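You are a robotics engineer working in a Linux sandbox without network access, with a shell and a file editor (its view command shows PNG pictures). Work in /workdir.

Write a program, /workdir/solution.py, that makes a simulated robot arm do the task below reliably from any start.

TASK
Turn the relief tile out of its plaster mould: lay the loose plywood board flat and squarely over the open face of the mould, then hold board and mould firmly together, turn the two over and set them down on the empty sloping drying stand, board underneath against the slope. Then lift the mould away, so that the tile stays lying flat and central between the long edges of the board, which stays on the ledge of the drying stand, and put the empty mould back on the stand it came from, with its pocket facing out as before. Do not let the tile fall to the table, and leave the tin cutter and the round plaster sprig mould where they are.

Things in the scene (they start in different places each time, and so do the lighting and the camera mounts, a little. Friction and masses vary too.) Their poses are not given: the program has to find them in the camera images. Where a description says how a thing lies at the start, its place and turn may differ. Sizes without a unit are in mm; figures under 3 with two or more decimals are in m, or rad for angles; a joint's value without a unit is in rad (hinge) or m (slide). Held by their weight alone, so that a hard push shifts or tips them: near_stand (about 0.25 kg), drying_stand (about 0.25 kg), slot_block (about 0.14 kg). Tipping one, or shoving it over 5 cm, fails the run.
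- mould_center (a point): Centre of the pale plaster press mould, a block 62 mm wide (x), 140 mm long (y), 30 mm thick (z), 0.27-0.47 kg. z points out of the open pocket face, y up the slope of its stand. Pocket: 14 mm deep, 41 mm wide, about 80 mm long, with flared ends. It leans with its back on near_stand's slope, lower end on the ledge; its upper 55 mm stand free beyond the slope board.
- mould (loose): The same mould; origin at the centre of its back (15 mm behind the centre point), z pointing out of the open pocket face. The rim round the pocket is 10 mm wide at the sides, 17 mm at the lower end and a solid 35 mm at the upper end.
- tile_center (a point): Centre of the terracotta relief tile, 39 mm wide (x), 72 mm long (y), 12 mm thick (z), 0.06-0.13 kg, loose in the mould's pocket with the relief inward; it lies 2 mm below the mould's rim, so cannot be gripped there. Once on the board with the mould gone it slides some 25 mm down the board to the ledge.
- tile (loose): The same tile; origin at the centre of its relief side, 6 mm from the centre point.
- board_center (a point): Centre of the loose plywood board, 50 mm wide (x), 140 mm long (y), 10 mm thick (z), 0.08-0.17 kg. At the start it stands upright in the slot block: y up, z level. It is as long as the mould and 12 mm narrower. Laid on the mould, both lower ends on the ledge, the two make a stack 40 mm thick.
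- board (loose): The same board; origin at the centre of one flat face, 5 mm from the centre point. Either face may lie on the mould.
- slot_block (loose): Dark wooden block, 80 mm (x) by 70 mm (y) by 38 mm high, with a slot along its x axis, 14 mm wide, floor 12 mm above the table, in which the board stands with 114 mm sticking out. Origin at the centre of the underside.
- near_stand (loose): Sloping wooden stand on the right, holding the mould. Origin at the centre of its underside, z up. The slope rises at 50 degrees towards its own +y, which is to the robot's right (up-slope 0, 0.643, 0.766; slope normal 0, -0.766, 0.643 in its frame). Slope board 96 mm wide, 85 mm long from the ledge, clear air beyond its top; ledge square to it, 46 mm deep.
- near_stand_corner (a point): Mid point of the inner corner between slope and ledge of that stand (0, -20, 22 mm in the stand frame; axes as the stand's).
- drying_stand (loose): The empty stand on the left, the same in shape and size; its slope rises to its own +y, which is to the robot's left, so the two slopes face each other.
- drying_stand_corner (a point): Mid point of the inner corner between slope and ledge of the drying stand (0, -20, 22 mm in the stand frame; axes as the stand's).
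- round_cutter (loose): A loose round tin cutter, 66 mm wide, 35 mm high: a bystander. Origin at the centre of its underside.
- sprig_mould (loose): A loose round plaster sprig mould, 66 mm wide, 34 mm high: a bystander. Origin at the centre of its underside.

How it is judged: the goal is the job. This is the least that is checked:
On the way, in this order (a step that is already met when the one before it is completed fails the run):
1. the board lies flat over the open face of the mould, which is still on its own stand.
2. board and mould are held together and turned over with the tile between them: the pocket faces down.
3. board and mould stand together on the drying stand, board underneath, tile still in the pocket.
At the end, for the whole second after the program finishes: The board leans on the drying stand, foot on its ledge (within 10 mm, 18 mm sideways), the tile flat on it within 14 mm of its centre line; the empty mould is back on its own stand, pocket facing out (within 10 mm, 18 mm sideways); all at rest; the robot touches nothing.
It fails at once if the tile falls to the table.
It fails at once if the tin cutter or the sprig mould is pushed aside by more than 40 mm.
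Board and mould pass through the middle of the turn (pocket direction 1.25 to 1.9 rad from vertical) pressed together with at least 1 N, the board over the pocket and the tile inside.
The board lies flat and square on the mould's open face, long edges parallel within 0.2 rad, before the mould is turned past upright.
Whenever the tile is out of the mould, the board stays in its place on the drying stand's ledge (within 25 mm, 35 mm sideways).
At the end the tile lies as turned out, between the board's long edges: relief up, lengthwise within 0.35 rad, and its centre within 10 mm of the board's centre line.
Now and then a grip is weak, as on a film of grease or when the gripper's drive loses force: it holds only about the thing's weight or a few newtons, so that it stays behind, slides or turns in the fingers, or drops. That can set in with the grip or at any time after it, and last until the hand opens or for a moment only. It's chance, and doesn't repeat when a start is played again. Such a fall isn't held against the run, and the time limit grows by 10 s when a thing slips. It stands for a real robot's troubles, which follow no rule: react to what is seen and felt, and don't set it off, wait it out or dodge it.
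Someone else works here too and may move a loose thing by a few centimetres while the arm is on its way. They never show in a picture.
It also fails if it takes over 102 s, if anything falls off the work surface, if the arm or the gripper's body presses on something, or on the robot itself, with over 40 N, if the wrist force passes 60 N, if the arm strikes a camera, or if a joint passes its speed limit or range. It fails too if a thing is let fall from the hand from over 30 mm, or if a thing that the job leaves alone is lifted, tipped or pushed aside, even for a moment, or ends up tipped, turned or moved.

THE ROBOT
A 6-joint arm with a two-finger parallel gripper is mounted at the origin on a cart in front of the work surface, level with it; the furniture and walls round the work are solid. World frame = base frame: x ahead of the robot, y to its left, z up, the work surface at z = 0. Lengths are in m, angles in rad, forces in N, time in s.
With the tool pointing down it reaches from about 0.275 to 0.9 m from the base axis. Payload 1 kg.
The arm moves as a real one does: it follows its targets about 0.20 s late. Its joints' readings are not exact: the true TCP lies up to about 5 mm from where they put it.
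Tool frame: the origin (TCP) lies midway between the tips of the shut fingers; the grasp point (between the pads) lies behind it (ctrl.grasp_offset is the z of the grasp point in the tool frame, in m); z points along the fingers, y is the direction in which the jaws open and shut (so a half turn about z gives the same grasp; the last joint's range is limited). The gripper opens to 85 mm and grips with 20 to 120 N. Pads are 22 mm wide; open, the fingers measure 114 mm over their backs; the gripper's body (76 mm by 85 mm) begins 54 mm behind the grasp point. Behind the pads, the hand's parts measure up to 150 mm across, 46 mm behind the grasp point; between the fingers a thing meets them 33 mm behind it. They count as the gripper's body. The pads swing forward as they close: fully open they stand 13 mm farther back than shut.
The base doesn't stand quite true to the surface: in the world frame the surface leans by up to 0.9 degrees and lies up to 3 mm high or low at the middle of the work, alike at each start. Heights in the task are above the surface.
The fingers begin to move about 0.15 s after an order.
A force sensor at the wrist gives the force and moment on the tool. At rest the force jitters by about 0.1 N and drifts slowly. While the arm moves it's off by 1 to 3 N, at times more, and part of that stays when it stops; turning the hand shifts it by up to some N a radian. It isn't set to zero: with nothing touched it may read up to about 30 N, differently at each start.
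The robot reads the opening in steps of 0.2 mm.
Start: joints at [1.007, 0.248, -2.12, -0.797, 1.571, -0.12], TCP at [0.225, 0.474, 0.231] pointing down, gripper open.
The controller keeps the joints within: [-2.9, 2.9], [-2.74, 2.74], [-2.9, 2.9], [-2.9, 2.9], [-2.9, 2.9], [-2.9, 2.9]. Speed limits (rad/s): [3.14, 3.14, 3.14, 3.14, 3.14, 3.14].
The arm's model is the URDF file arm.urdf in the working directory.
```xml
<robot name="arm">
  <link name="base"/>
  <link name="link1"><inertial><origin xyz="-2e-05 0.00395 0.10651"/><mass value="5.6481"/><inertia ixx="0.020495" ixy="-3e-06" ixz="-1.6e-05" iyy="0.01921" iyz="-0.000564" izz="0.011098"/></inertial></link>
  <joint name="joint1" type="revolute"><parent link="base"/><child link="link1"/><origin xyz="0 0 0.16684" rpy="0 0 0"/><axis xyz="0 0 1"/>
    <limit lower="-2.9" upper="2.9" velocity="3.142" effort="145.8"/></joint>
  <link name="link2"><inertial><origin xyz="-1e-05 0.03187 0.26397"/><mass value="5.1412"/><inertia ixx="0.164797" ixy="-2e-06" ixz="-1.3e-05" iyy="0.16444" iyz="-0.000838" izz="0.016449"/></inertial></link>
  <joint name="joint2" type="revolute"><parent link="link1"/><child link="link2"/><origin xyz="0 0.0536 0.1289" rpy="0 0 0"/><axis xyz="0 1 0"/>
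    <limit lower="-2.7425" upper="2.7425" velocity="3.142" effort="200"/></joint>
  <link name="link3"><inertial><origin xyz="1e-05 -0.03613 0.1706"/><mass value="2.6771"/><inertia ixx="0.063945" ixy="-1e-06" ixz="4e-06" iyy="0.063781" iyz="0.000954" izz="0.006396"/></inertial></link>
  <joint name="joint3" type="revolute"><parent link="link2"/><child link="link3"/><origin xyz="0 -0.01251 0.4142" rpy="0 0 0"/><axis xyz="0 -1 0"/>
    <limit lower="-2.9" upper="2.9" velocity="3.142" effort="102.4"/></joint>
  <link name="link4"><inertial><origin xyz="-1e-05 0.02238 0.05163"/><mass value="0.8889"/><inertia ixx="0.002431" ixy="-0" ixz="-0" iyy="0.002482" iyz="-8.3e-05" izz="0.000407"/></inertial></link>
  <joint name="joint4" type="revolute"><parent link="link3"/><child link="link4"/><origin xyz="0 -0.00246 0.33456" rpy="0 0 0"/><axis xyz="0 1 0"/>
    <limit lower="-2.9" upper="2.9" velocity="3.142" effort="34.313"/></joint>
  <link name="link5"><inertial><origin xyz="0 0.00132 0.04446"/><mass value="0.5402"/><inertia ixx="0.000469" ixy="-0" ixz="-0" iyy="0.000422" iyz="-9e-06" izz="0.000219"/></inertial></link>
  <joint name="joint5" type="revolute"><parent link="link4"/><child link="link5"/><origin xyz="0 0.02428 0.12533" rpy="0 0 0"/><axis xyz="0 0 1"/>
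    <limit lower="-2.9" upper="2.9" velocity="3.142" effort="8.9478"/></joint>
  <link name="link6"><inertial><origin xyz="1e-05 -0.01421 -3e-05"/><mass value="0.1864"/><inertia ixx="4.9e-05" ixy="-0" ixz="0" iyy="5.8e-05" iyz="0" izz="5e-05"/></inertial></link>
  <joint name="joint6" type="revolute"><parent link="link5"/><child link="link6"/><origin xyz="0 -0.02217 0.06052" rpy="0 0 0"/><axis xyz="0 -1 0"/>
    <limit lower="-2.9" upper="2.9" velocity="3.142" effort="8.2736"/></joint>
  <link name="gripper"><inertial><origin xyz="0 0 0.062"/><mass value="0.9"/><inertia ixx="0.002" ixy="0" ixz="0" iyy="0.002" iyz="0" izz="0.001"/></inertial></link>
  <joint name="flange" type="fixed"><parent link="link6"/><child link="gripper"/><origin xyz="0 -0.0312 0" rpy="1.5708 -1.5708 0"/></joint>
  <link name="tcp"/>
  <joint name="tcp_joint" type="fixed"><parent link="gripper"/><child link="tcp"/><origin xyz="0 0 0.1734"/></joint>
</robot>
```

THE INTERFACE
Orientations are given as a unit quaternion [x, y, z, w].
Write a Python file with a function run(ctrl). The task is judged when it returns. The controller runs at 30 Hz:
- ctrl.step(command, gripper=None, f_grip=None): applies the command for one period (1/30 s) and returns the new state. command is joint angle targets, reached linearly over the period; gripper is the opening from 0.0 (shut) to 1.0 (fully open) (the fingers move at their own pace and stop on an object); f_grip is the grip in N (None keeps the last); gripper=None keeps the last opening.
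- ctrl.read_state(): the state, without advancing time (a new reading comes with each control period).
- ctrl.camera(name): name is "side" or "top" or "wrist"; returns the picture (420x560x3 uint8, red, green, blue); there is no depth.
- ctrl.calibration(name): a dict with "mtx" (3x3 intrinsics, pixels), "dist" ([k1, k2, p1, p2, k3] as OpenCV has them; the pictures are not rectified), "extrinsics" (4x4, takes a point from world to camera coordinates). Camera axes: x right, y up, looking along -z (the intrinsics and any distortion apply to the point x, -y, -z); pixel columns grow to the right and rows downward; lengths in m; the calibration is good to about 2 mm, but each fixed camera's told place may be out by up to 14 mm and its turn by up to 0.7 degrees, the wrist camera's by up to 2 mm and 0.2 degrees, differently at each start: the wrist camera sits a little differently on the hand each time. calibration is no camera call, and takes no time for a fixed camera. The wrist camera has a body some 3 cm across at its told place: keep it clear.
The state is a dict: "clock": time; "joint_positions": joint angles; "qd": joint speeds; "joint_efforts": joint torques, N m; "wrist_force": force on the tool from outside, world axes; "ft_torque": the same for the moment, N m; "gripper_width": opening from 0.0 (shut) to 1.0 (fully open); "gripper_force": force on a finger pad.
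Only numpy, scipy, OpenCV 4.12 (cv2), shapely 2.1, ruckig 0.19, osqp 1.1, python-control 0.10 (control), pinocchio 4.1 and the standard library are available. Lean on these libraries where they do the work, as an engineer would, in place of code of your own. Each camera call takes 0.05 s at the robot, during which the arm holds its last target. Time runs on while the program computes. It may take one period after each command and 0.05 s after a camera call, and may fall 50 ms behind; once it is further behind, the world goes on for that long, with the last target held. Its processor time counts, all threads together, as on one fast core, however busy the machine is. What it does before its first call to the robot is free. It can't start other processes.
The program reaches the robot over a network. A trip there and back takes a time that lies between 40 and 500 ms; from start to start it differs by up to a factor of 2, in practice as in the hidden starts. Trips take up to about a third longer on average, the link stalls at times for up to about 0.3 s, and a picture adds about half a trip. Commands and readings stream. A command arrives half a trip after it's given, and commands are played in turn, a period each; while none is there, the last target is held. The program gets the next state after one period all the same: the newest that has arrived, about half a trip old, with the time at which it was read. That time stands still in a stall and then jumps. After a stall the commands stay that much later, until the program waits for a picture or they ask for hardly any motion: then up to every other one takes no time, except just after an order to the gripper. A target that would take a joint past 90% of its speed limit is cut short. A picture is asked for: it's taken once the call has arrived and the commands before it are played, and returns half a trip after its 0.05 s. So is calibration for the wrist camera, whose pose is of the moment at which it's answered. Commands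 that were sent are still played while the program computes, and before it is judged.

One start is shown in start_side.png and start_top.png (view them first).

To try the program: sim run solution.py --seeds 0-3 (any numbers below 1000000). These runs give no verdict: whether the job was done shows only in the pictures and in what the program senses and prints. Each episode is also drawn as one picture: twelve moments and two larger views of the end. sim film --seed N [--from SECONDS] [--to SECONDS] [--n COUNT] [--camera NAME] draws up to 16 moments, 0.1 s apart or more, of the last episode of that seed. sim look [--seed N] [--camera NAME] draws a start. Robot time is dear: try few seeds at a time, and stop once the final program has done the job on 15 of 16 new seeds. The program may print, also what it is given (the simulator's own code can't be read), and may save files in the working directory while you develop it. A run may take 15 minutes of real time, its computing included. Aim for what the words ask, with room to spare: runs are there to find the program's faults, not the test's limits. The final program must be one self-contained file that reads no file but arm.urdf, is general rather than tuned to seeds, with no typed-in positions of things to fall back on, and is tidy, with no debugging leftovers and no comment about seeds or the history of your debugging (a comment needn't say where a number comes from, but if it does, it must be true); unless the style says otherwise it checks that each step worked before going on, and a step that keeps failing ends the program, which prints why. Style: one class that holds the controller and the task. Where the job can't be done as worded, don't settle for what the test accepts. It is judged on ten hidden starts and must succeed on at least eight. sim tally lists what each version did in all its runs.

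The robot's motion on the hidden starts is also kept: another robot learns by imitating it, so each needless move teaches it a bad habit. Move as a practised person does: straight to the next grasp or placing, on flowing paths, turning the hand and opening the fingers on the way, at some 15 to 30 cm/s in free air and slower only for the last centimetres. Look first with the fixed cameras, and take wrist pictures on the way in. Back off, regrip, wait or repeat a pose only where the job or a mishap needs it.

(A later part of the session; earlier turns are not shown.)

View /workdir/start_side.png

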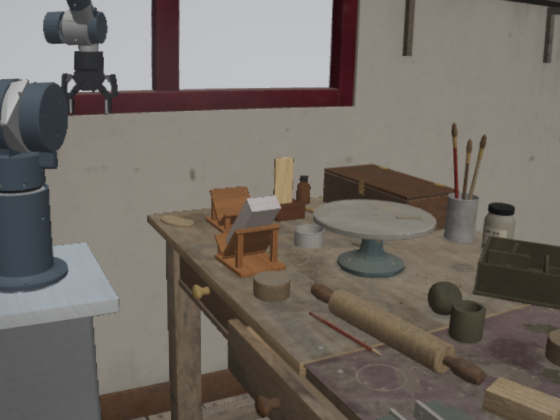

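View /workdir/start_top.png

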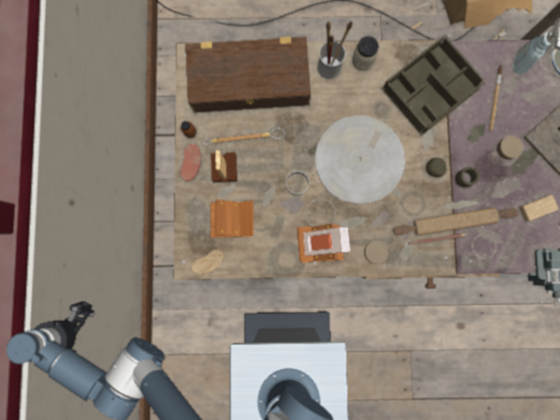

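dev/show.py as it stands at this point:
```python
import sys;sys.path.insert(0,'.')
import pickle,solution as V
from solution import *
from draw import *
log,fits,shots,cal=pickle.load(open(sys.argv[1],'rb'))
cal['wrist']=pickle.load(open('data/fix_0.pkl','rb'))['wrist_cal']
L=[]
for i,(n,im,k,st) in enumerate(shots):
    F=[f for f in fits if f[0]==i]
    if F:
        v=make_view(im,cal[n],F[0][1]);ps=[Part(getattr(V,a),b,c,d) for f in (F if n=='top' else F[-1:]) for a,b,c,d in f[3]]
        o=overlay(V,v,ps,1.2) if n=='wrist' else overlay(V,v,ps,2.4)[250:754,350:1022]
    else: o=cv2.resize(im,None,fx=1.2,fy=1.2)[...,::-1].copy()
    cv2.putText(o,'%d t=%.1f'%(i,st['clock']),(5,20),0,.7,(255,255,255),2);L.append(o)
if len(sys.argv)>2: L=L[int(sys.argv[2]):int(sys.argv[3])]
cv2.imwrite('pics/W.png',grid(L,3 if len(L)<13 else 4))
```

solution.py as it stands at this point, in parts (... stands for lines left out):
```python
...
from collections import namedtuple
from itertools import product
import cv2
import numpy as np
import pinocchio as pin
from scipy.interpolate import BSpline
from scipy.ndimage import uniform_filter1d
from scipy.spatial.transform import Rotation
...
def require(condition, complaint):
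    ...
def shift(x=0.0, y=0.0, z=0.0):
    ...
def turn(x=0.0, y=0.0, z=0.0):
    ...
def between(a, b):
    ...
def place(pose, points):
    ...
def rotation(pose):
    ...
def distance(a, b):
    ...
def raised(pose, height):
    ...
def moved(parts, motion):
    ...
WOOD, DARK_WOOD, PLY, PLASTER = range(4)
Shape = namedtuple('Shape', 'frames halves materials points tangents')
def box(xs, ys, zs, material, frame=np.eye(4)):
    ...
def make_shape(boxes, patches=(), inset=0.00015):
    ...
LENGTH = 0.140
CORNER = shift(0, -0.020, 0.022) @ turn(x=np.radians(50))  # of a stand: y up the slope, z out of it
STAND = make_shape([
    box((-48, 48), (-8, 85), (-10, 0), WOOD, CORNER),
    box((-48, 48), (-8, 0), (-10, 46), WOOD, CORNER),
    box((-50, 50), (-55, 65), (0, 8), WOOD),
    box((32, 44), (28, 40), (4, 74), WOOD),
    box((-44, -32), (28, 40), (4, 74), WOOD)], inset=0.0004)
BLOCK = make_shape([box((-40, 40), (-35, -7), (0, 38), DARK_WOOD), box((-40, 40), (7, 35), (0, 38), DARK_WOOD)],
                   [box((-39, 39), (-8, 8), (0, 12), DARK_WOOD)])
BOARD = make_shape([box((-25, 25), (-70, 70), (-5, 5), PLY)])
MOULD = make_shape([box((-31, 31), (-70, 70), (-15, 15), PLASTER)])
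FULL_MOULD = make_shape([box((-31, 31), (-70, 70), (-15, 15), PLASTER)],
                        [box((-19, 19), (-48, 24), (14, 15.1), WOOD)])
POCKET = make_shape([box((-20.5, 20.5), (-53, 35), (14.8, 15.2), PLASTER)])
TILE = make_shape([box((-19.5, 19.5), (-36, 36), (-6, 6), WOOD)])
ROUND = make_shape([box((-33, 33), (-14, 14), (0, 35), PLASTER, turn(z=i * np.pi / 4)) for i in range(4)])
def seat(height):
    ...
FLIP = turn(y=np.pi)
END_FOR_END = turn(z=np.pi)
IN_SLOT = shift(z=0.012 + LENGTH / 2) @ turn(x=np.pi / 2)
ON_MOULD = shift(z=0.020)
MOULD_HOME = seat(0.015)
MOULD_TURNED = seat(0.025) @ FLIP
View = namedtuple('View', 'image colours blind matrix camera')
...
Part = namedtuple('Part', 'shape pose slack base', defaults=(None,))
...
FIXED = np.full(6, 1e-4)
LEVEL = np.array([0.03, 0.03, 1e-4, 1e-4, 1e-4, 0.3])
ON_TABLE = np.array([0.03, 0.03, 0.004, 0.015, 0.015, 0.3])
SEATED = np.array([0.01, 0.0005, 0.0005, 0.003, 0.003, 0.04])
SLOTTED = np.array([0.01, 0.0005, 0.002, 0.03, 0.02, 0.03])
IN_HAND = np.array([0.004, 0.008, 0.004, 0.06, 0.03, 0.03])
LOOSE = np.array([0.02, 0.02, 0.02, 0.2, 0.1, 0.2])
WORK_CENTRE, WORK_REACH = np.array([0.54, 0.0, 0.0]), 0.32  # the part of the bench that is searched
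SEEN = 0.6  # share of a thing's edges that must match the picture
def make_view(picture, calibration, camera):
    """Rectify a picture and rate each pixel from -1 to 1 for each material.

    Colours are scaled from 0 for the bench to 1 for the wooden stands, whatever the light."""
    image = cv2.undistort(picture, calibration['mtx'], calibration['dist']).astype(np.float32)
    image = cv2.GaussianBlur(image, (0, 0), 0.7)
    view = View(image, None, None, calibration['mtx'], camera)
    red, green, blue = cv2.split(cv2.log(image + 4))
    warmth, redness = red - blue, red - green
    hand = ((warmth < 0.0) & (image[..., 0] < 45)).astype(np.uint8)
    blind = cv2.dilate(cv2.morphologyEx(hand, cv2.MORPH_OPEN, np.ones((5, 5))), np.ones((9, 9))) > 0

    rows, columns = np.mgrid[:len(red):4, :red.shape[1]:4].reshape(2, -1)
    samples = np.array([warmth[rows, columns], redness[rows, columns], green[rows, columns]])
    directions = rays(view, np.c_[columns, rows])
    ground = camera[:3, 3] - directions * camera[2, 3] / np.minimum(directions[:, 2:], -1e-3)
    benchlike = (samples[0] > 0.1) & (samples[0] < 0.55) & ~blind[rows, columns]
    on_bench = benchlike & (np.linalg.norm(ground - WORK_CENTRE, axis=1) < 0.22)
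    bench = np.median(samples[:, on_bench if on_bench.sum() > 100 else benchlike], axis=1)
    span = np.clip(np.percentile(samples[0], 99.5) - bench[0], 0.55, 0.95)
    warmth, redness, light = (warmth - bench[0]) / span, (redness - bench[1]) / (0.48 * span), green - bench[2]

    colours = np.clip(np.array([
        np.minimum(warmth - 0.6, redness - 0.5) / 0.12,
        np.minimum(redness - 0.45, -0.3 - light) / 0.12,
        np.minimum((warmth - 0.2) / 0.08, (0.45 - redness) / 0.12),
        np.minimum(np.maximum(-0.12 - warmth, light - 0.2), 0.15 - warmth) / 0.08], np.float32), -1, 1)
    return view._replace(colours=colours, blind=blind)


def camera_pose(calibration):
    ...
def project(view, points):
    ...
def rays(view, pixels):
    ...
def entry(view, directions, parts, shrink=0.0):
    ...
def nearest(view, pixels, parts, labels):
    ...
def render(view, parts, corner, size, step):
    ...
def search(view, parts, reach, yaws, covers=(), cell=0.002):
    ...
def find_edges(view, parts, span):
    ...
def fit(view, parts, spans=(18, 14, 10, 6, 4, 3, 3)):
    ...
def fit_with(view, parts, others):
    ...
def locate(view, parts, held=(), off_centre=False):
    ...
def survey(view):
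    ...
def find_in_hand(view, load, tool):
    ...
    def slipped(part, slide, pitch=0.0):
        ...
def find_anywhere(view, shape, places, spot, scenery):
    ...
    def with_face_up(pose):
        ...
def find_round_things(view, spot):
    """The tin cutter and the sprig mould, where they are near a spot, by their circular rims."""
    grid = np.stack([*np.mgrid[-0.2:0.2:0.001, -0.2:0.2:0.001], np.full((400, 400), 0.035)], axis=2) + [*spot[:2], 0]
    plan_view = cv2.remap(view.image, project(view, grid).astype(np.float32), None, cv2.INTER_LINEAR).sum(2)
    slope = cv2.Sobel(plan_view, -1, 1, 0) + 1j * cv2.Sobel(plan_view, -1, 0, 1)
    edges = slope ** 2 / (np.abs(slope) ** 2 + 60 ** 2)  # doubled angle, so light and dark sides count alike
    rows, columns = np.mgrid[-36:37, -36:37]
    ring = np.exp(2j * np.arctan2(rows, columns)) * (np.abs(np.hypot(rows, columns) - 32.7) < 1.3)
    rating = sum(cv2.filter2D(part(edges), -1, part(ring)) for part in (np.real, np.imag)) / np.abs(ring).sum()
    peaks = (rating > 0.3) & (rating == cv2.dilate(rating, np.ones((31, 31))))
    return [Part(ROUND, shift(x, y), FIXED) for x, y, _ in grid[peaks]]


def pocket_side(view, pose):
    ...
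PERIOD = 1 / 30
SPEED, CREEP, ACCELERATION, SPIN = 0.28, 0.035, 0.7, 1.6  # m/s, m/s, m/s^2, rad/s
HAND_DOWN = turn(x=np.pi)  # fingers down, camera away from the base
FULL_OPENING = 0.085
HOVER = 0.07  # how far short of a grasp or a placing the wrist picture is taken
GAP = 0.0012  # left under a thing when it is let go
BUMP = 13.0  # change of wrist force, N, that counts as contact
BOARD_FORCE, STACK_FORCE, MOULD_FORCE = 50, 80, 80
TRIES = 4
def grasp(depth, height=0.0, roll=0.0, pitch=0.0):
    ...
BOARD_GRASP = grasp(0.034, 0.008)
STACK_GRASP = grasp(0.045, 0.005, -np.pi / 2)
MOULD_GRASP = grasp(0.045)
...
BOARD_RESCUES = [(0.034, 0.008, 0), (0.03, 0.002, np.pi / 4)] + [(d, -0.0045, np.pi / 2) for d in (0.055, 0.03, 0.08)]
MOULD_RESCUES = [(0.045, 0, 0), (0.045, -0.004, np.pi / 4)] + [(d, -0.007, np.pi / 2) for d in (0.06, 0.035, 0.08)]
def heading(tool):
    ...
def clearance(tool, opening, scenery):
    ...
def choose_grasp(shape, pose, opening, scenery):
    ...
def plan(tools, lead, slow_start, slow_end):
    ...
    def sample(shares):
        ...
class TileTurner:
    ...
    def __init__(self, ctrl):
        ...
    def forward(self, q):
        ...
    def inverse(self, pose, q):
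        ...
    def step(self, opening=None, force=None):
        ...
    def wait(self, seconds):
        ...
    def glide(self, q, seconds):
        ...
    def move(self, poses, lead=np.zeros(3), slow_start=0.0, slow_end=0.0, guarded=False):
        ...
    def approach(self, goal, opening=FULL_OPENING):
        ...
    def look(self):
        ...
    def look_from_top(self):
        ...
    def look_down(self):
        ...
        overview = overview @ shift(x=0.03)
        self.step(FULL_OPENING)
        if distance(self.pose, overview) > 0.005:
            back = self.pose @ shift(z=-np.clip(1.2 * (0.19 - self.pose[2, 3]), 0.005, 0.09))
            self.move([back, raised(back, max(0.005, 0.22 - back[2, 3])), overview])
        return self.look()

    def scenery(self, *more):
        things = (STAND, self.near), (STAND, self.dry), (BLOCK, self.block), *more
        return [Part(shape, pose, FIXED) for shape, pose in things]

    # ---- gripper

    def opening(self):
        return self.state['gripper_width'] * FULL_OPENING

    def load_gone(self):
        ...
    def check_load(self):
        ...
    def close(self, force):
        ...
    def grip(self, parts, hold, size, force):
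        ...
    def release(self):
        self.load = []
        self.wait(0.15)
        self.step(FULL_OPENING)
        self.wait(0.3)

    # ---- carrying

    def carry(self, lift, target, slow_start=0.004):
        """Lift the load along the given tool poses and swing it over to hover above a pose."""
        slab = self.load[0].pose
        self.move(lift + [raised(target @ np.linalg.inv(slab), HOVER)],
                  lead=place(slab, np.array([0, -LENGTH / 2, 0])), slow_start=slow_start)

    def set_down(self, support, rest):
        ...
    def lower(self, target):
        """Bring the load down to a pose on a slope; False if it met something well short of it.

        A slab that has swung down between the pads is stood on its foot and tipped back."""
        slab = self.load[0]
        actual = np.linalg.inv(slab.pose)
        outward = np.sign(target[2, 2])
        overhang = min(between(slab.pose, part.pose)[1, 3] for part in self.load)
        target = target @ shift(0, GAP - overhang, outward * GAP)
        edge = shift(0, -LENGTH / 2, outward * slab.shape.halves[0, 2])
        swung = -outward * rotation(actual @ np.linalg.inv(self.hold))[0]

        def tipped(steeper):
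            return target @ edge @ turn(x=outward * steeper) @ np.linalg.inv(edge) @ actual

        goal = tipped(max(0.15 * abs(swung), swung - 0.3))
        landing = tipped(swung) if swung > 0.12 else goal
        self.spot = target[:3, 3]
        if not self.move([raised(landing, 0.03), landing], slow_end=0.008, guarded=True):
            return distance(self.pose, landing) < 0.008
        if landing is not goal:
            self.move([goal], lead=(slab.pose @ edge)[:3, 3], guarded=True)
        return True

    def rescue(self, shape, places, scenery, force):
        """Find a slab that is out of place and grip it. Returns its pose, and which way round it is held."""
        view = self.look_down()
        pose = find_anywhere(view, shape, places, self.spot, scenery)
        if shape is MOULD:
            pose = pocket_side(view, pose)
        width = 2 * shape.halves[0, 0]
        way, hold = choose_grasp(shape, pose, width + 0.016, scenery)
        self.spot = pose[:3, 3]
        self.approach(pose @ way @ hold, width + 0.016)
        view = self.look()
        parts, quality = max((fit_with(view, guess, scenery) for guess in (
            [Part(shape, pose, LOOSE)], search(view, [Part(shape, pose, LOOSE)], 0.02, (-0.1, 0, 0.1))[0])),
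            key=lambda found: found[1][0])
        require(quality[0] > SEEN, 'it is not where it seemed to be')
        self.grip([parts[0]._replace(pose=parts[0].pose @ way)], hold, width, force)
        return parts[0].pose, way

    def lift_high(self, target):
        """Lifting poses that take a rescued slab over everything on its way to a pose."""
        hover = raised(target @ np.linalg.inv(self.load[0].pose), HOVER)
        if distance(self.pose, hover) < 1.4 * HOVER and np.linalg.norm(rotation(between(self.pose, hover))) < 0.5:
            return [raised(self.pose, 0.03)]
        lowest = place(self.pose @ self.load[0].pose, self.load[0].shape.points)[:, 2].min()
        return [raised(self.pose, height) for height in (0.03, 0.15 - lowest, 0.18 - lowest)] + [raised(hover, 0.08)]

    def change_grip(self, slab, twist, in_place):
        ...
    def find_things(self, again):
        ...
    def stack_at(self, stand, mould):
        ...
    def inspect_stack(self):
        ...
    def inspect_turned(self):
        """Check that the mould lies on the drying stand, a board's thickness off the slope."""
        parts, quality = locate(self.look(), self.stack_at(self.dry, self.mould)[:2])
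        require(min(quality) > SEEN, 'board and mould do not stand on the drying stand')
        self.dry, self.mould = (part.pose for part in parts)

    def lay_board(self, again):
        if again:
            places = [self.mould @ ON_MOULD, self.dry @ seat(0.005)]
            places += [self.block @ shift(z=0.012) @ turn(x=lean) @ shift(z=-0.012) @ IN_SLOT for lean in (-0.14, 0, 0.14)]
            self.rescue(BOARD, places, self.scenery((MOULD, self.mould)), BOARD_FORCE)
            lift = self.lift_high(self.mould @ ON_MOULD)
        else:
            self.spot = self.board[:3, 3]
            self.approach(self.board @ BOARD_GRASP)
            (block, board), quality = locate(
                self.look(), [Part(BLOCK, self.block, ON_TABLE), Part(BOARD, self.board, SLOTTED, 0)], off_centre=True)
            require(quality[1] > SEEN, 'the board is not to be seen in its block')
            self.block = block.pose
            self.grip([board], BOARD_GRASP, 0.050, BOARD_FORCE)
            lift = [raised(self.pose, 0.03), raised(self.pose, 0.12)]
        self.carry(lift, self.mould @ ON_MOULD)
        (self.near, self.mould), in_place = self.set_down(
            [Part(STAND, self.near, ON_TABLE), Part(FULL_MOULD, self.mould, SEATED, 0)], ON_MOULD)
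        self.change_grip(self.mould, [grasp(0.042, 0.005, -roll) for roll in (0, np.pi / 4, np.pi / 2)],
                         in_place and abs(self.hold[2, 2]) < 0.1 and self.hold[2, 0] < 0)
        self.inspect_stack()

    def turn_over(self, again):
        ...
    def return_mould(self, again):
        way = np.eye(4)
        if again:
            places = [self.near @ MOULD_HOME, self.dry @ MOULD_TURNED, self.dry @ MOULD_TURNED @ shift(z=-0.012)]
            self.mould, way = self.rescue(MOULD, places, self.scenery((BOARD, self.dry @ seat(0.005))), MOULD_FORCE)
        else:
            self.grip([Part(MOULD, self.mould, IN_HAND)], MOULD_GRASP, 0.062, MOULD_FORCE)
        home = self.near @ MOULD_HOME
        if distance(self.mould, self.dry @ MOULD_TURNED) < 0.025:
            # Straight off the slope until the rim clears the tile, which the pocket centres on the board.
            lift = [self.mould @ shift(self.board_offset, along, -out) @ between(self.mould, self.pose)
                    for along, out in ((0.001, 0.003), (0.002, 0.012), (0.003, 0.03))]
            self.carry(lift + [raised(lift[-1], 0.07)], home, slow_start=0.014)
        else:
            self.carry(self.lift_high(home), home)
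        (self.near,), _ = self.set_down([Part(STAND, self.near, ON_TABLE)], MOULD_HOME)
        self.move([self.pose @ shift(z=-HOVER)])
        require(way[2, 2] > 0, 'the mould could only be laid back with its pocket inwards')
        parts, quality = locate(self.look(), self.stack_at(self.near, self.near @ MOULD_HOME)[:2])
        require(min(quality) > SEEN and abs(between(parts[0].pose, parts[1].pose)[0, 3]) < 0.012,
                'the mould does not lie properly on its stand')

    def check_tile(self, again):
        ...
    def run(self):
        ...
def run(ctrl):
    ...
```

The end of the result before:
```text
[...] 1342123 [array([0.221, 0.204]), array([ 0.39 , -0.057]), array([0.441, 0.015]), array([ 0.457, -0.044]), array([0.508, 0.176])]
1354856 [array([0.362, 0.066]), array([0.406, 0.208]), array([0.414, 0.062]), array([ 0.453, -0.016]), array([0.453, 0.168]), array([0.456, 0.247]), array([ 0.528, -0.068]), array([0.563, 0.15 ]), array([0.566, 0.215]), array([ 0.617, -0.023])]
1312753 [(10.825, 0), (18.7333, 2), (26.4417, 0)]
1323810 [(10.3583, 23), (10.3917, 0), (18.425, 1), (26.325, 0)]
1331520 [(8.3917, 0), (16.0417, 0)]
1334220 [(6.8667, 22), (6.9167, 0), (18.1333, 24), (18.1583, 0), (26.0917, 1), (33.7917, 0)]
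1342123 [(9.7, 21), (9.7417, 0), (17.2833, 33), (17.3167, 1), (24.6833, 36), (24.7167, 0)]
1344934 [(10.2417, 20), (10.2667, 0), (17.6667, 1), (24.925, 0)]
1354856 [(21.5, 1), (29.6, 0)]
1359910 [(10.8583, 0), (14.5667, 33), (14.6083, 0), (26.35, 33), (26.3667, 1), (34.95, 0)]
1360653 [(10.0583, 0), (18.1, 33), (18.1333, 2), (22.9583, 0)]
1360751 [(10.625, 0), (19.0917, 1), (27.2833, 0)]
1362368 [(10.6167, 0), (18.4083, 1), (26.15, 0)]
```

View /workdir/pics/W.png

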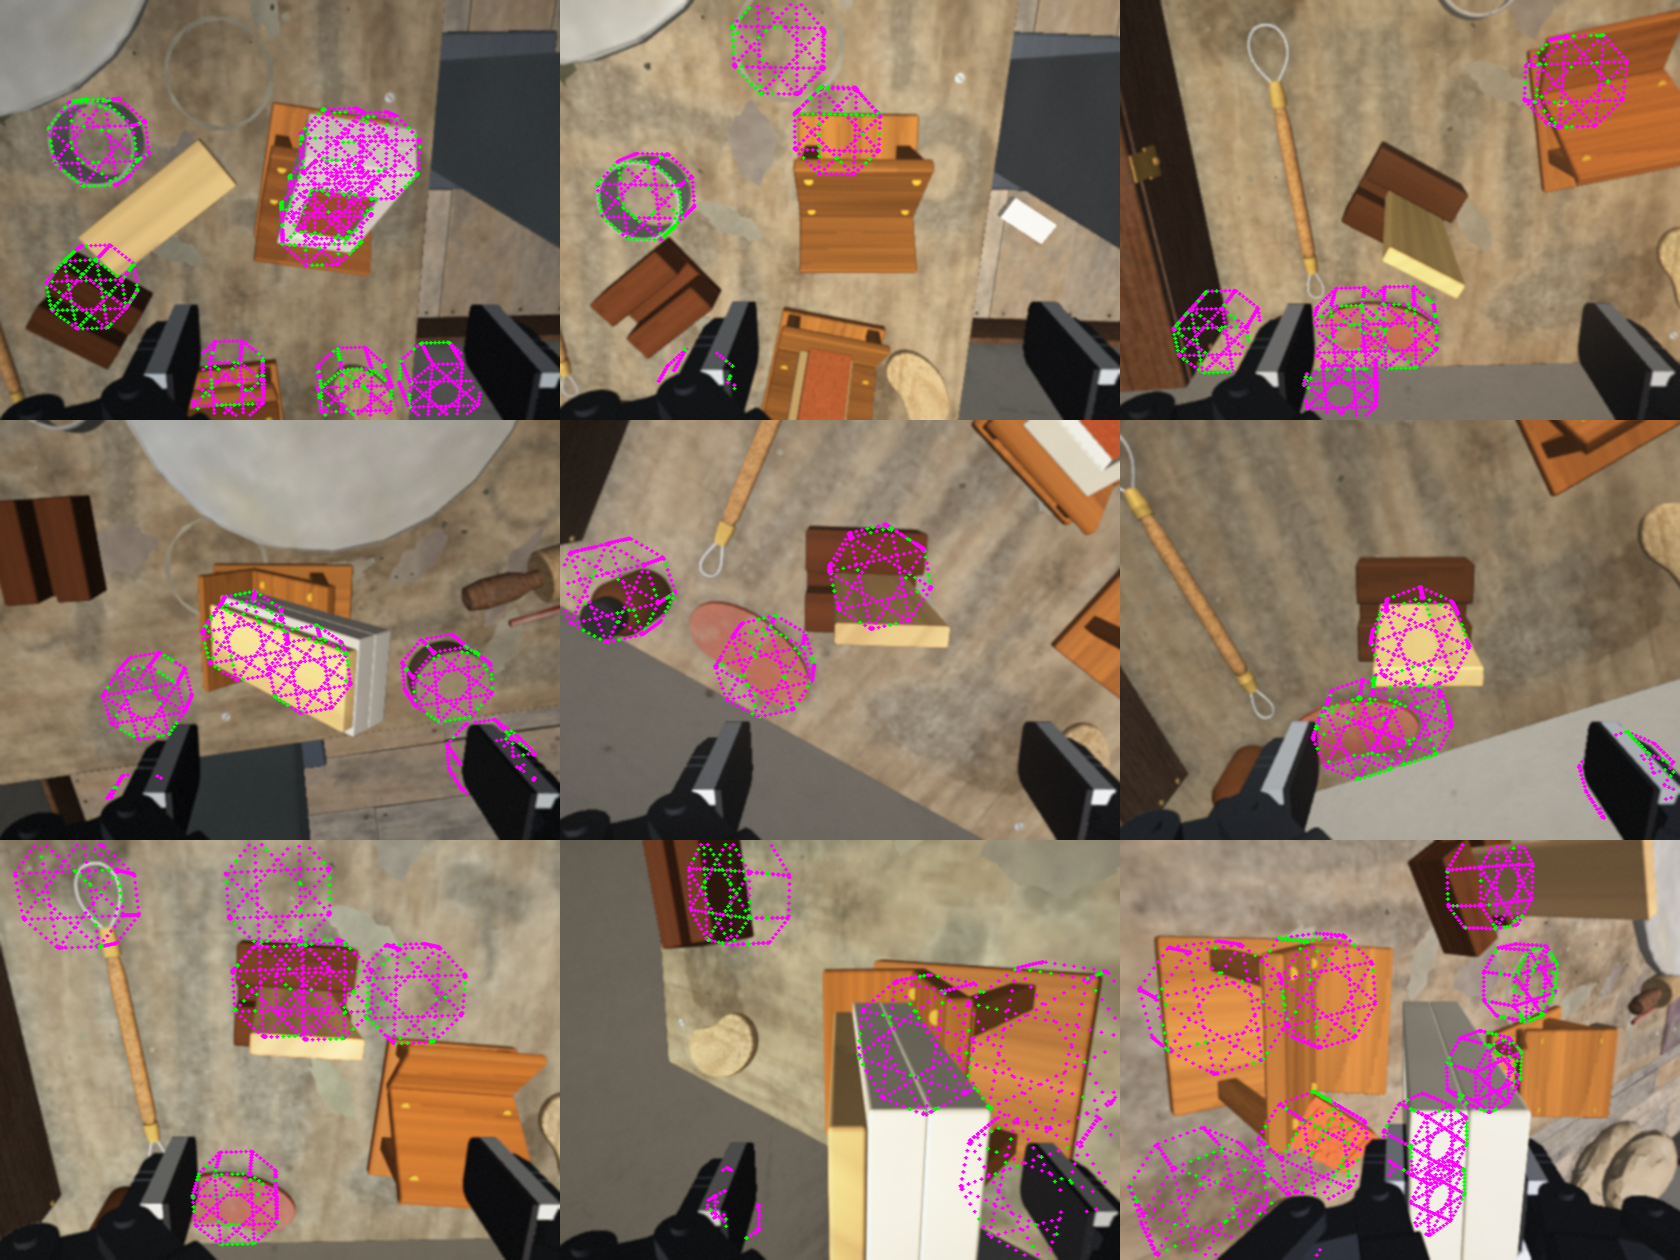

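```bash
cd /workdir; sed 's/    return \[Part(ROUND/    print(rating[peaks].round(2));return [Part(ROUND/' solution.py > /tmp/s2.py; sed 's/solution/s2/g; s#insert(0,.\..)#insert(0,"/tmp")#' dev/v.py > dev/v2.py; python dev/v2.py | cut -c1-250; python dev/show.py data/r_1362368.pkl 2 8
```

View /workdir/pics/W.png

```text
[0.33 0.34 0.41 0.32 0.46 0.35 0.35 0.83 0.31]
1331520 [array([0.315, 0.189]), array([ 0.386, -0.036]), array([0.398, 0.192]), array([ 0.412, -0.04 ]), array([ 0.422, -0.003]), array([0.43 , 0.021]), array([0.519, 0.181]), array([ 0.609, -0.054]), array([0.635, 0.076])]
[0.33 0.35 0.35 0.88]
1360653 [array([ 0.469, -0.039]), array([ 0.514, -0.1  ]), array([0.601, 0.215]), array([0.628, 0.02 ])]
[0.31 0.37 0.33 0.31 0.37]
1334220 [array([0.508, 0.049]), array([0.651, 0.264]), array([0.697, 0.264]), array([0.709, 0.325]), array([0.82 , 0.263])]
[0.31 0.33 0.56 0.37 0.31 0.38]
1359910 [array([ 0.289, -0.322]), array([0.292, 0.018]), array([ 0.382, -0.287]), array([ 0.412, -0.169]), array([ 0.412, -0.024]), array([ 0.452, -0.121])]
[0.32 0.31 0.33]
1323810 [array([0.621, 0.166]), array([0.656, 0.269]), array([0.777, 0.274])]
[0.33 0.45 0.3  0.31]
1362368 [array([0.467, 0.388]), array([0.59 , 0.209]), array([0.622, 0.265]), array([0.66 , 0.265])]
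[0.33 0.3  0.31 0.32 0.36 0.31]
1360751 [array([0.529, 0.089]), array([0.592, 0.084]), array([0.621, 0.019]), array([0.621, 0.081]), array([0.664, 0.256]), array([0.755, 0.015])]
[0.33 0.3  0.34 0.36 0.31]
1342123 [array([0.221, 0.204]), array([ 0.39 , -0.057]), array([0.441, 0.015]), array([ 0.457, -0.044]), array([0.508, 0.176])]
[0.31 0.31 0.35 0.31 0.31 0.31 0.45 0.31 0.36 0.32]
1354856 [array([0.362, 0.066]), array([0.406, 0.208]), array([0.414, 0.062]), array([ 0.453, -0.016]), array([0.453, 0.168]), array([0.456, 0.247]), array([ 0.528, -0.068]), array([0.563, 0.15 ]), array([0.566, 0.215]), array([ 0.617, -0.023])]
```

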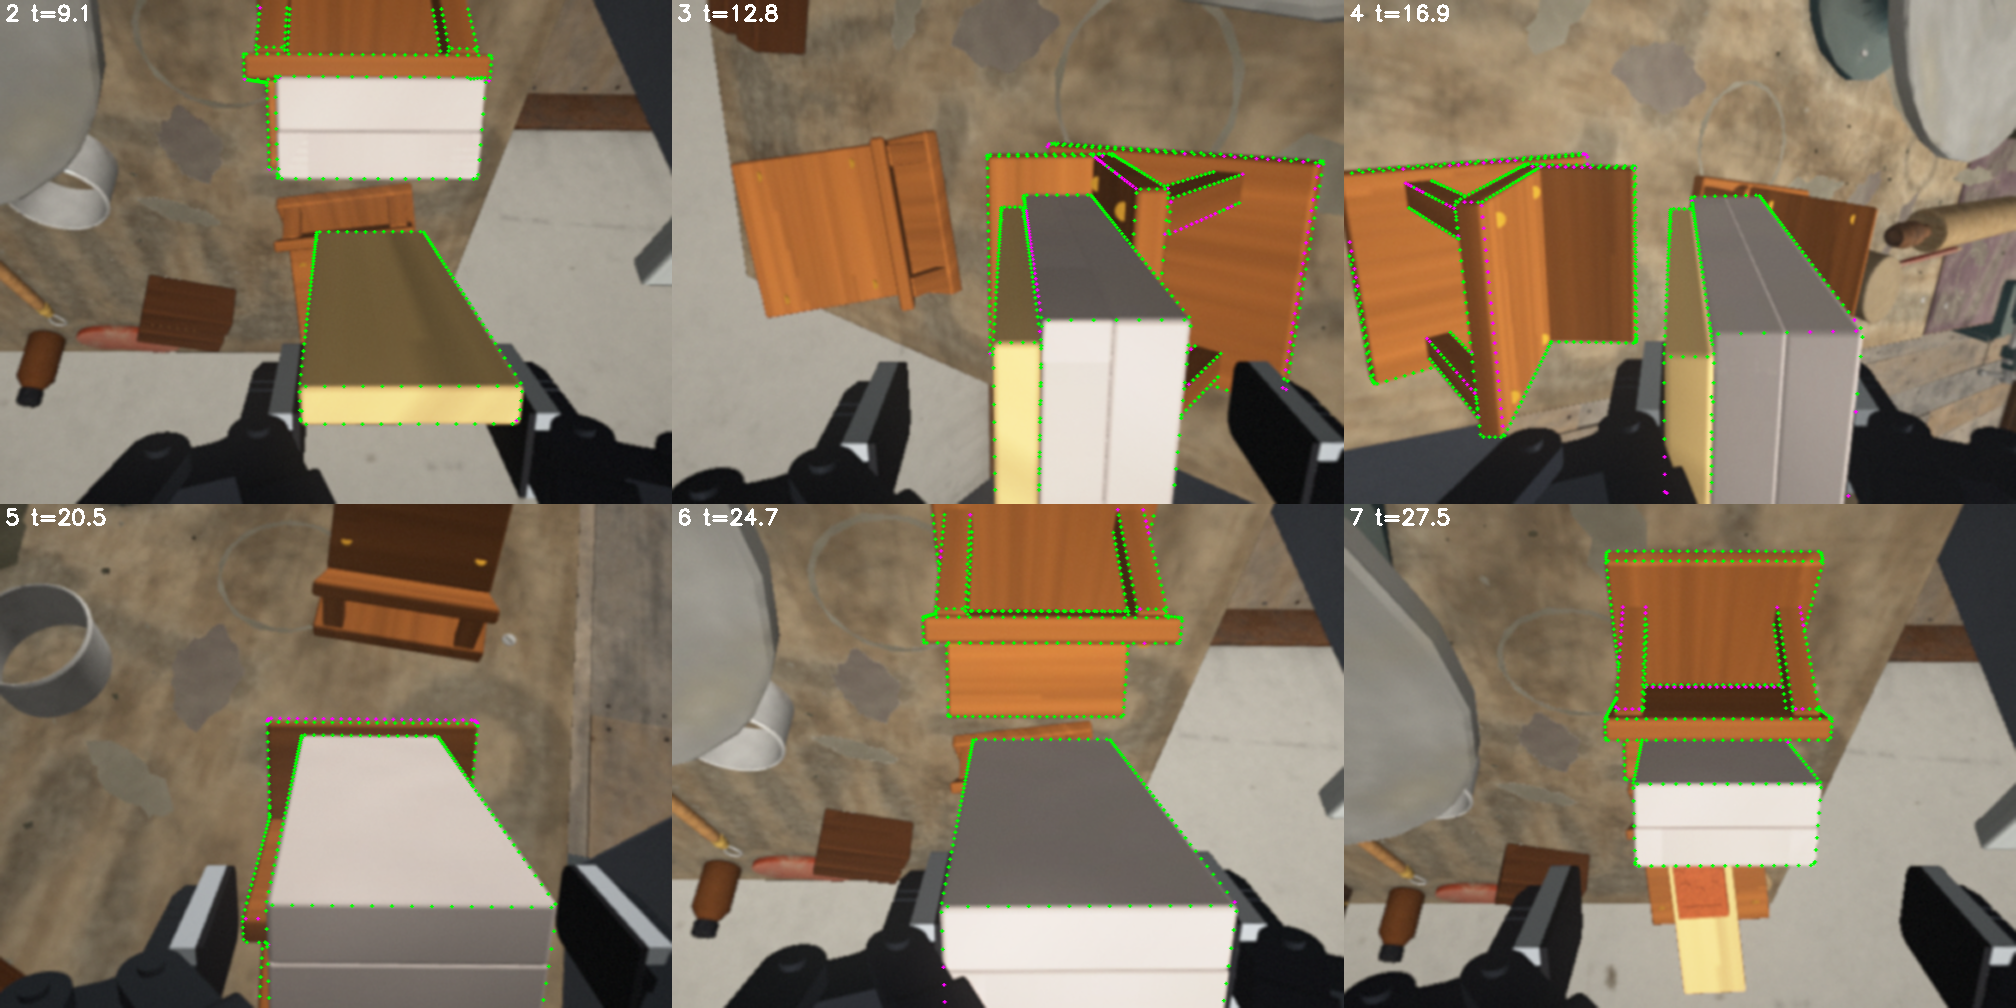

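```bash
cd /workdir; python - <<'E'
s=open('dev/vision.py').read()
s=s.replace("rating > 0.3","rating > 0.5").replace("(warmth < 0.0) & (image","(warmth < 0.2) & (image")
open('dev/vision.py','w').write(s)
s=open('dev/task.py').read()
def rep(a,b):
    global s
    assert a in s,a
    s=s.replace(a,b)
rep('''    def scenery(self, *more):
        things = (STAND, self.near), (STAND, self.dry), (BLOCK, self.block), *more
        return [Part(shape, pose, FIXED) for shape, pose in things]
''','''    def look_round(self, view, missing):
        """Update the things other than a missing slab from a picture, and return them as obstacles."""
        groups = [[Part(STAND, self.near, ON_TABLE)], [Part(STAND, self.dry, ON_TABLE)], [Part(BLOCK, self.block, ON_TABLE)]]
        if missing is BOARD:
            groups[0].append(Part(FULL_MOULD, self.mould, SEATED, 0))
        else:
            groups[1].append(Part(BOARD, self.dry @ seat(0.005), SEATED, 0))
        for group in groups:
            parts, quality = locate(view, group)
            if quality[0] > SEEN:
                group[:] = parts
        self.near, self.dry, self.block = (group[0].pose for group in groups)
        if missing is BOARD:
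            self.mould = groups[0][1].pose
        scenery = [Part(part.shape, part.pose, FIXED) for group in groups for part in group]
        return scenery + find_round_things(view, self.spot)

    def likely_places(self, missing):
        if missing is MOULD:
            turned = self.dry @ MOULD_TURNED
            return [self.near @ MOULD_HOME, turned, turned @ shift(z=-0.012)]
        slot = [self.block @ shift(z=0.012) @ turn(x=lean) @ shift(z=-0.012) @ IN_SLOT for lean in (-0.14, 0, 0.14)]
        return slot + [self.mould @ ON_MOULD, self.dry @ seat(0.005)]
''')
rep('''    def rescue(self, shape, places, scenery, force):''','''    def rescue(self, shape, force):''')
rep('''        pose = find_anywhere(view, shape, places, self.spot, scenery)''','''        scenery = self.look_round(view, shape)
        pose = find_anywhere(view, shape, self.likely_places(shape), self.spot, scenery)''')
a=s.index("            places = [self.mould @ ON_MOULD");b=s.index("            lift = self.lift_high(self.mould")
s=s[:a]+"            self.rescue(BOARD, BOARD_FORCE)\n"+s[b:]
a=s.index("            places = [self.near @ MOULD_HOME");b=s.index("        else:\n            self.grip([Part(MOULD, self.mould, IN_HAND)], MOULD_GRASP")
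s=s[:a]+"            self.mould, way = self.rescue(MOULD, MOULD_FORCE)\n"+s[b:]
rep('''        slab = self.load[0].pose
        self.move(lift + [raised(target @ np.linalg.inv(slab), HOVER)],
                  lead=place(slab, np.array([0, -LENGTH / 2, 0])), slow_start=slow_start)
''','''        foot = place(self.load[0].pose, np.array([0, -LENGTH / 2, 0]))
        self.move(lift + [self.hover_over(target)], lead=foot, slow_start=slow_start)
''')
rep('''    def carry(self''','''    def usual_hold(self):
        """Whether the load is held along its length, with the camera not over its face."""
        return abs(self.hold[2, 2]) < 0.1 and self.hold[2, 0] < 0.1

    def hover_over(self, target):
        """Tool pose from which the camera sees past the load to the place where it is to go."""
        tool = target @ np.linalg.inv(self.load[0].pose)
        return raised(tool, HOVER) if self.usual_hold() else raised(tool, 0.04) @ shift(0, 0.065, -0.07)

    def carry(self''')
rep("hover = raised(target @ np.linalg.inv(self.load[0].pose), HOVER)\n","hover = self.hover_over(target)\n")
rep("in_place and abs(self.hold[2, 2]) < 0.1 and self.hold[2, 0] < 0)","in_place and self.usual_hold())")
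rep("raised(lift[-1], 0.07)","raised(lift[-1], 0.05)")
rep('''        self.spot = target[:3, 3]
''','''        self.spot = target[:3, 3]
        self.step(force=LANDING_FORCE)
''')
rep("TRIES = 4\n","LANDING_FORCE = 30  # light enough that the pads give if the load lands early\nTRIES = 4\n")
rep('''        require(min(quality) > SEEN, 'board and mould do not stand''','''        require(quality[0] > 0.4 and quality[1] > SEEN, 'board and mould do not stand''')
open('dev/task.py','w').write(s)
E
cat dev/vision.py dev/task.py > solution.py
echo '{"1331520":[1,38,10,2],"1312753":[3,30,10,2],"1344934":[1,64,4,1.4],"1360653":[3,62,10,2]}' > dev/faults.json;  sim run dev/rec.py --seeds 0,3,4,5
```

```text
seed 0: ran (12.38 s, 0.43 s of it while the program computed)
  peaks (forces smoothed over 0.04 s; joint_speed as a share of its limit): {'wrist_N': 3.15, 'joint_speed': 0.4}
  printed:
    fault [1, 38, 10, 2]
      1 t=4.9 ['BLOCK', 'BOARD'] [1.   0.84] [636.7 100.2  -0.2] [11.3  0.1 82.1]
    9.0 s, lay_board: the load has slipped out of the fingers.
      2 t=10.9 ['STAND', 'FULL_MOULD'] [0.89 0.96] [430.3  -8.    2.6] [ 0.6 13.3 85.4]
    Traceback (most recent call last):
      File "/workdir/dev/rec.py", line 38, in run
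        T=S.TileTurner(P());T.run();print('jaw %.1f offset %.1f'%(T.jaw_middle*1000,T.board_offset*1000))
                            ~~~~~^^
      File "/workdir/solution.py", line 934, in run
        step(again=attempt > 0)
        ~~~~^^^^^^^^^^^^^^^^^^^
      File "/workdir/solution.py", line 855, in lay_board
        self.rescue(BOARD, BOARD_FORCE)
        ~~~~~~~~~~~^^^^^^^^^^^^^^^^^^^^
      File "/workdir/solution.py", line 796, in rescue
        scenery = self.look_round(view, shape)
      File "/workdir/solution.py", line 652, in look_round
        parts, quality = locate(view, group)
                         ~~~~~~^^^^^^^^^^^^^
      File "/workdir/solution.py", line 340, in locate
        return fit_with(view, parts, held)
      File "/workdir/dev/rec.py", line 34, in fit_with
        if parts[0].slack is not S.LOOSE: print('  %d t=%.1f'%(len(shots)-1,ctrl.read_state()['clock']),[x[0] for x in pk(p)],np.round(r[1],2),(p[0].pose[:3,3]*1000).round(1),(S.between(p[-2].pose,p[-1].pose)[:3,3]*1000).round(1))
                                                                                                                                                                                          ~^^^^
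    IndexError: list index out of range
    data/r_1331520.pkl
seed 3: ran (27.75 s, 0.56 s of it while the program computed)
  peaks (forces smoothed over 0.04 s; joint_speed as a share of its limit): {'wrist_N': 7.26, 'joint_speed': 0.51}; upsets: ['drying_stand was moved 25 mm at 2.3 s']
  printed:
    fault [3, 62, 10, 2]
      1 t=4.2 ['BLOCK', 'BOARD'] [0.98 0.97] [624.6 113.5   1.1] [ 7.6 -0.4 82.1]
      2 t=8.5 ['STAND', 'FULL_MOULD', 'BOARD'] [0.94 1.   0.99] [448.7  12.6   2.5] [ 0.2 57.7 58.7]
      3 t=12.3 ['STAND', 'MOULD', 'BOARD'] [0.93 0.84 1.  ] [451.1  11.3   1.3] [-0.2  0.1 19.9]
      4 t=16.6 ['STAND', 'MOULD', 'BOARD'] [0.86 0.92 1.  ] [479.3 196.1   4.1] [-1.3  1.3 19.7]
      5 t=20.2 ['STAND', 'MOULD'] [0.93 1.  ] [478.1 196.5   2.5] [ 2.   5.7 91.9]
    24.3 s, return_mould: the load has slipped out of the fingers.
    Traceback (most recent call last):
      File "/workdir/dev/rec.py", line 38, in run
        T=S.TileTurner(P());T.run();print('jaw %.1f offset %.1f'%(T.jaw_middle*1000,T.board_offset*1000))
                            ~~~~~^^
      File "/workdir/solution.py", line 934, in run
        step(again=attempt > 0)
        ~~~~^^^^^^^^^^^^^^^^^^^
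      File "/workdir/solution.py", line 903, in return_mould
        self.mould, way = self.rescue(MOULD, MOULD_FORCE)
                          ~~~~~~~~~~~^^^^^^^^^^^^^^^^^^^^
      File "/workdir/solution.py", line 796, in rescue
        scenery = self.look_round(view, shape)
      File "/workdir/solution.py", line 652, in look_round
        parts, quality = locate(view, group)
                         ~~~~~~^^^^^^^^^^^^^
      File "/workdir/solution.py", line 340, in locate
        return fit_with(view, parts, held)
      File "/workdir/dev/rec.py", line 34, in fit_with
        if parts[0].slack is not S.LOOSE: print('  %d t=%.1f'%(len(shots)-1,ctrl.read_state()['clock']),[x[0] for x in pk(p)],np.round(r[1],2),(p[0].pose[:3,3]*1000).round(1),(S.between(p[-2].pose,p[-1].pose)[:3,3]*1000).round(1))
                                                                                                                                                                                          ~^^^^
    IndexError: list index out of range
    data/r_1360653.pkl
seed 4: ran (26.98 s, 0.45 s of it while the program computed)
  peaks (forces smoothed over 0.04 s; joint_speed as a share of its limit): {'wrist_N': 14.59, 'joint_speed': 0.51}
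  printed:
    fault [3, 30, 10, 2]
      1 t=4.3 ['BLOCK', 'BOARD'] [0.94 0.96] [595.1 170.2  -0.4] [-4.7 -0.4 82.1]
      2 t=9.0 ['STAND', 'FULL_MOULD', 'BOARD'] [0.96 1.   0.98] [ 463.2 -105.6    0. ] [12.2 47.5 74. ]
      3 t=12.7 ['STAND', 'MOULD', 'BOARD'] [0.93 0.79 1.  ] [ 465.2 -107.2   -0.4] [-1.   0.1 19.8]
      4 t=17.1 ['STAND', 'MOULD', 'BOARD'] [0.97 0.9  0.97] [456.5  72.    1.9] [-1.9  3.1 19. ]
      5 t=20.8 ['STAND', 'MOULD'] [0.93 1.  ] [455.3  73.3  -0. ] [ 1.8  5.7 91.7]
    23.8 s, return_mould: the load has slipped out of the fingers.
    Traceback (most recent call last):
      File "/workdir/dev/rec.py", line 38, in run
        T=S.TileTurner(P());T.run();print('jaw %.1f offset %.1f'%(T.jaw_middle*1000,T.board_offset*1000))
                            ~~~~~^^
      File "/workdir/solution.py", line 934, in run
        step(again=attempt > 0)
        ~~~~^^^^^^^^^^^^^^^^^^^
      File "/workdir/solution.py", line 903, in return_mould
        self.mould, way = self.rescue(MOULD, MOULD_FORCE)
                          ~~~~~~~~~~~^^^^^^^^^^^^^^^^^^^^
      File "/workdir/solution.py", line 796, in rescue
        scenery = self.look_round(view, shape)
      File "/workdir/solution.py", line 652, in look_round
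        parts, quality = locate(view, group)
                         ~~~~~~^^^^^^^^^^^^^
      File "/workdir/solution.py", line 340, in locate
        return fit_with(view, parts, held)
      File "/workdir/dev/rec.py", line 34, in fit_with
        if parts[0].slack is not S.LOOSE: print('  %d t=%.1f'%(len(shots)-1,ctrl.read_state()['clock']),[x[0] for x in pk(p)],np.round(r[1],2),(p[0].pose[:3,3]*1000).round(1),(S.between(p[-2].pose,p[-1].pose)[:3,3]*1000).round(1))
                                                                                                                                                                                          ~^^^^
    IndexError: list index out of range
    data/r_1312753.pkl
seed 5: ran (12.27 s, 0.63 s of it while the program computed)
  peaks (forces smoothed over 0.04 s; joint_speed as a share of its limit): {'wrist_N': 2.88, 'joint_speed': 0.39}
  printed:
    fault [1, 64, 4, 1.4]
      1 t=4.7 ['BLOCK', 'BOARD'] [0.98 0.96] [586.8 139.4  -0.4] [11.9 -0.7 82.1]
    9.1 s, lay_board: the load has slipped out of the fingers.
      3 t=10.9 ['STAND', 'FULL_MOULD'] [0.96 0.67] [428.5 -71.8   2.6] [-0.3 13.6 85.4]
    Traceback (most recent call last):
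      File "/workdir/dev/rec.py", line 38, in run
        T=S.TileTurner(P());T.run();print('jaw %.1f offset %.1f'%(T.jaw_middle*1000,T.board_offset*1000))
                            ~~~~~^^
      File "/workdir/solution.py", line 934, in run
        step(again=attempt > 0)
        ~~~~^^^^^^^^^^^^^^^^^^^
      File "/workdir/solution.py", line 855, in lay_board
        self.rescue(BOARD, BOARD_FORCE)
        ~~~~~~~~~~~^^^^^^^^^^^^^^^^^^^^
      File "/workdir/solution.py", line 796, in rescue
        scenery = self.look_round(view, shape)
      File "/workdir/solution.py", line 652, in look_round
        parts, quality = locate(view, group)
                         ~~~~~~^^^^^^^^^^^^^
      File "/workdir/solution.py", line 340, in locate
        return fit_with(view, parts, held)
      File "/workdir/dev/rec.py", line 34, in fit_with
        if parts[0].slack is not S.LOOSE: print('  %d t=%.1f'%(len(shots)-1,ctrl.read_state()['clock']),[x[0] for x in pk(p)],np.round(r[1],2),(p[0].pose[:3,3]*1000).round(1),(S.between(p[-2].pose,p[-1].pose)[:3,3]*1000).round(1))
                                                                                                                                                                                          ~^^^^
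    IndexError: list index out of range
    data/r_1344934.pkl
seed 0 drawn, picture: /workdir/pics/film_26_0.png
seed 3 drawn, picture: /workdir/pics/film_26_3.png
seed 4 drawn, picture: /workdir/pics/film_26_4.png
seed 5 drawn, picture: /workdir/pics/film_26_5.png
4 run
```

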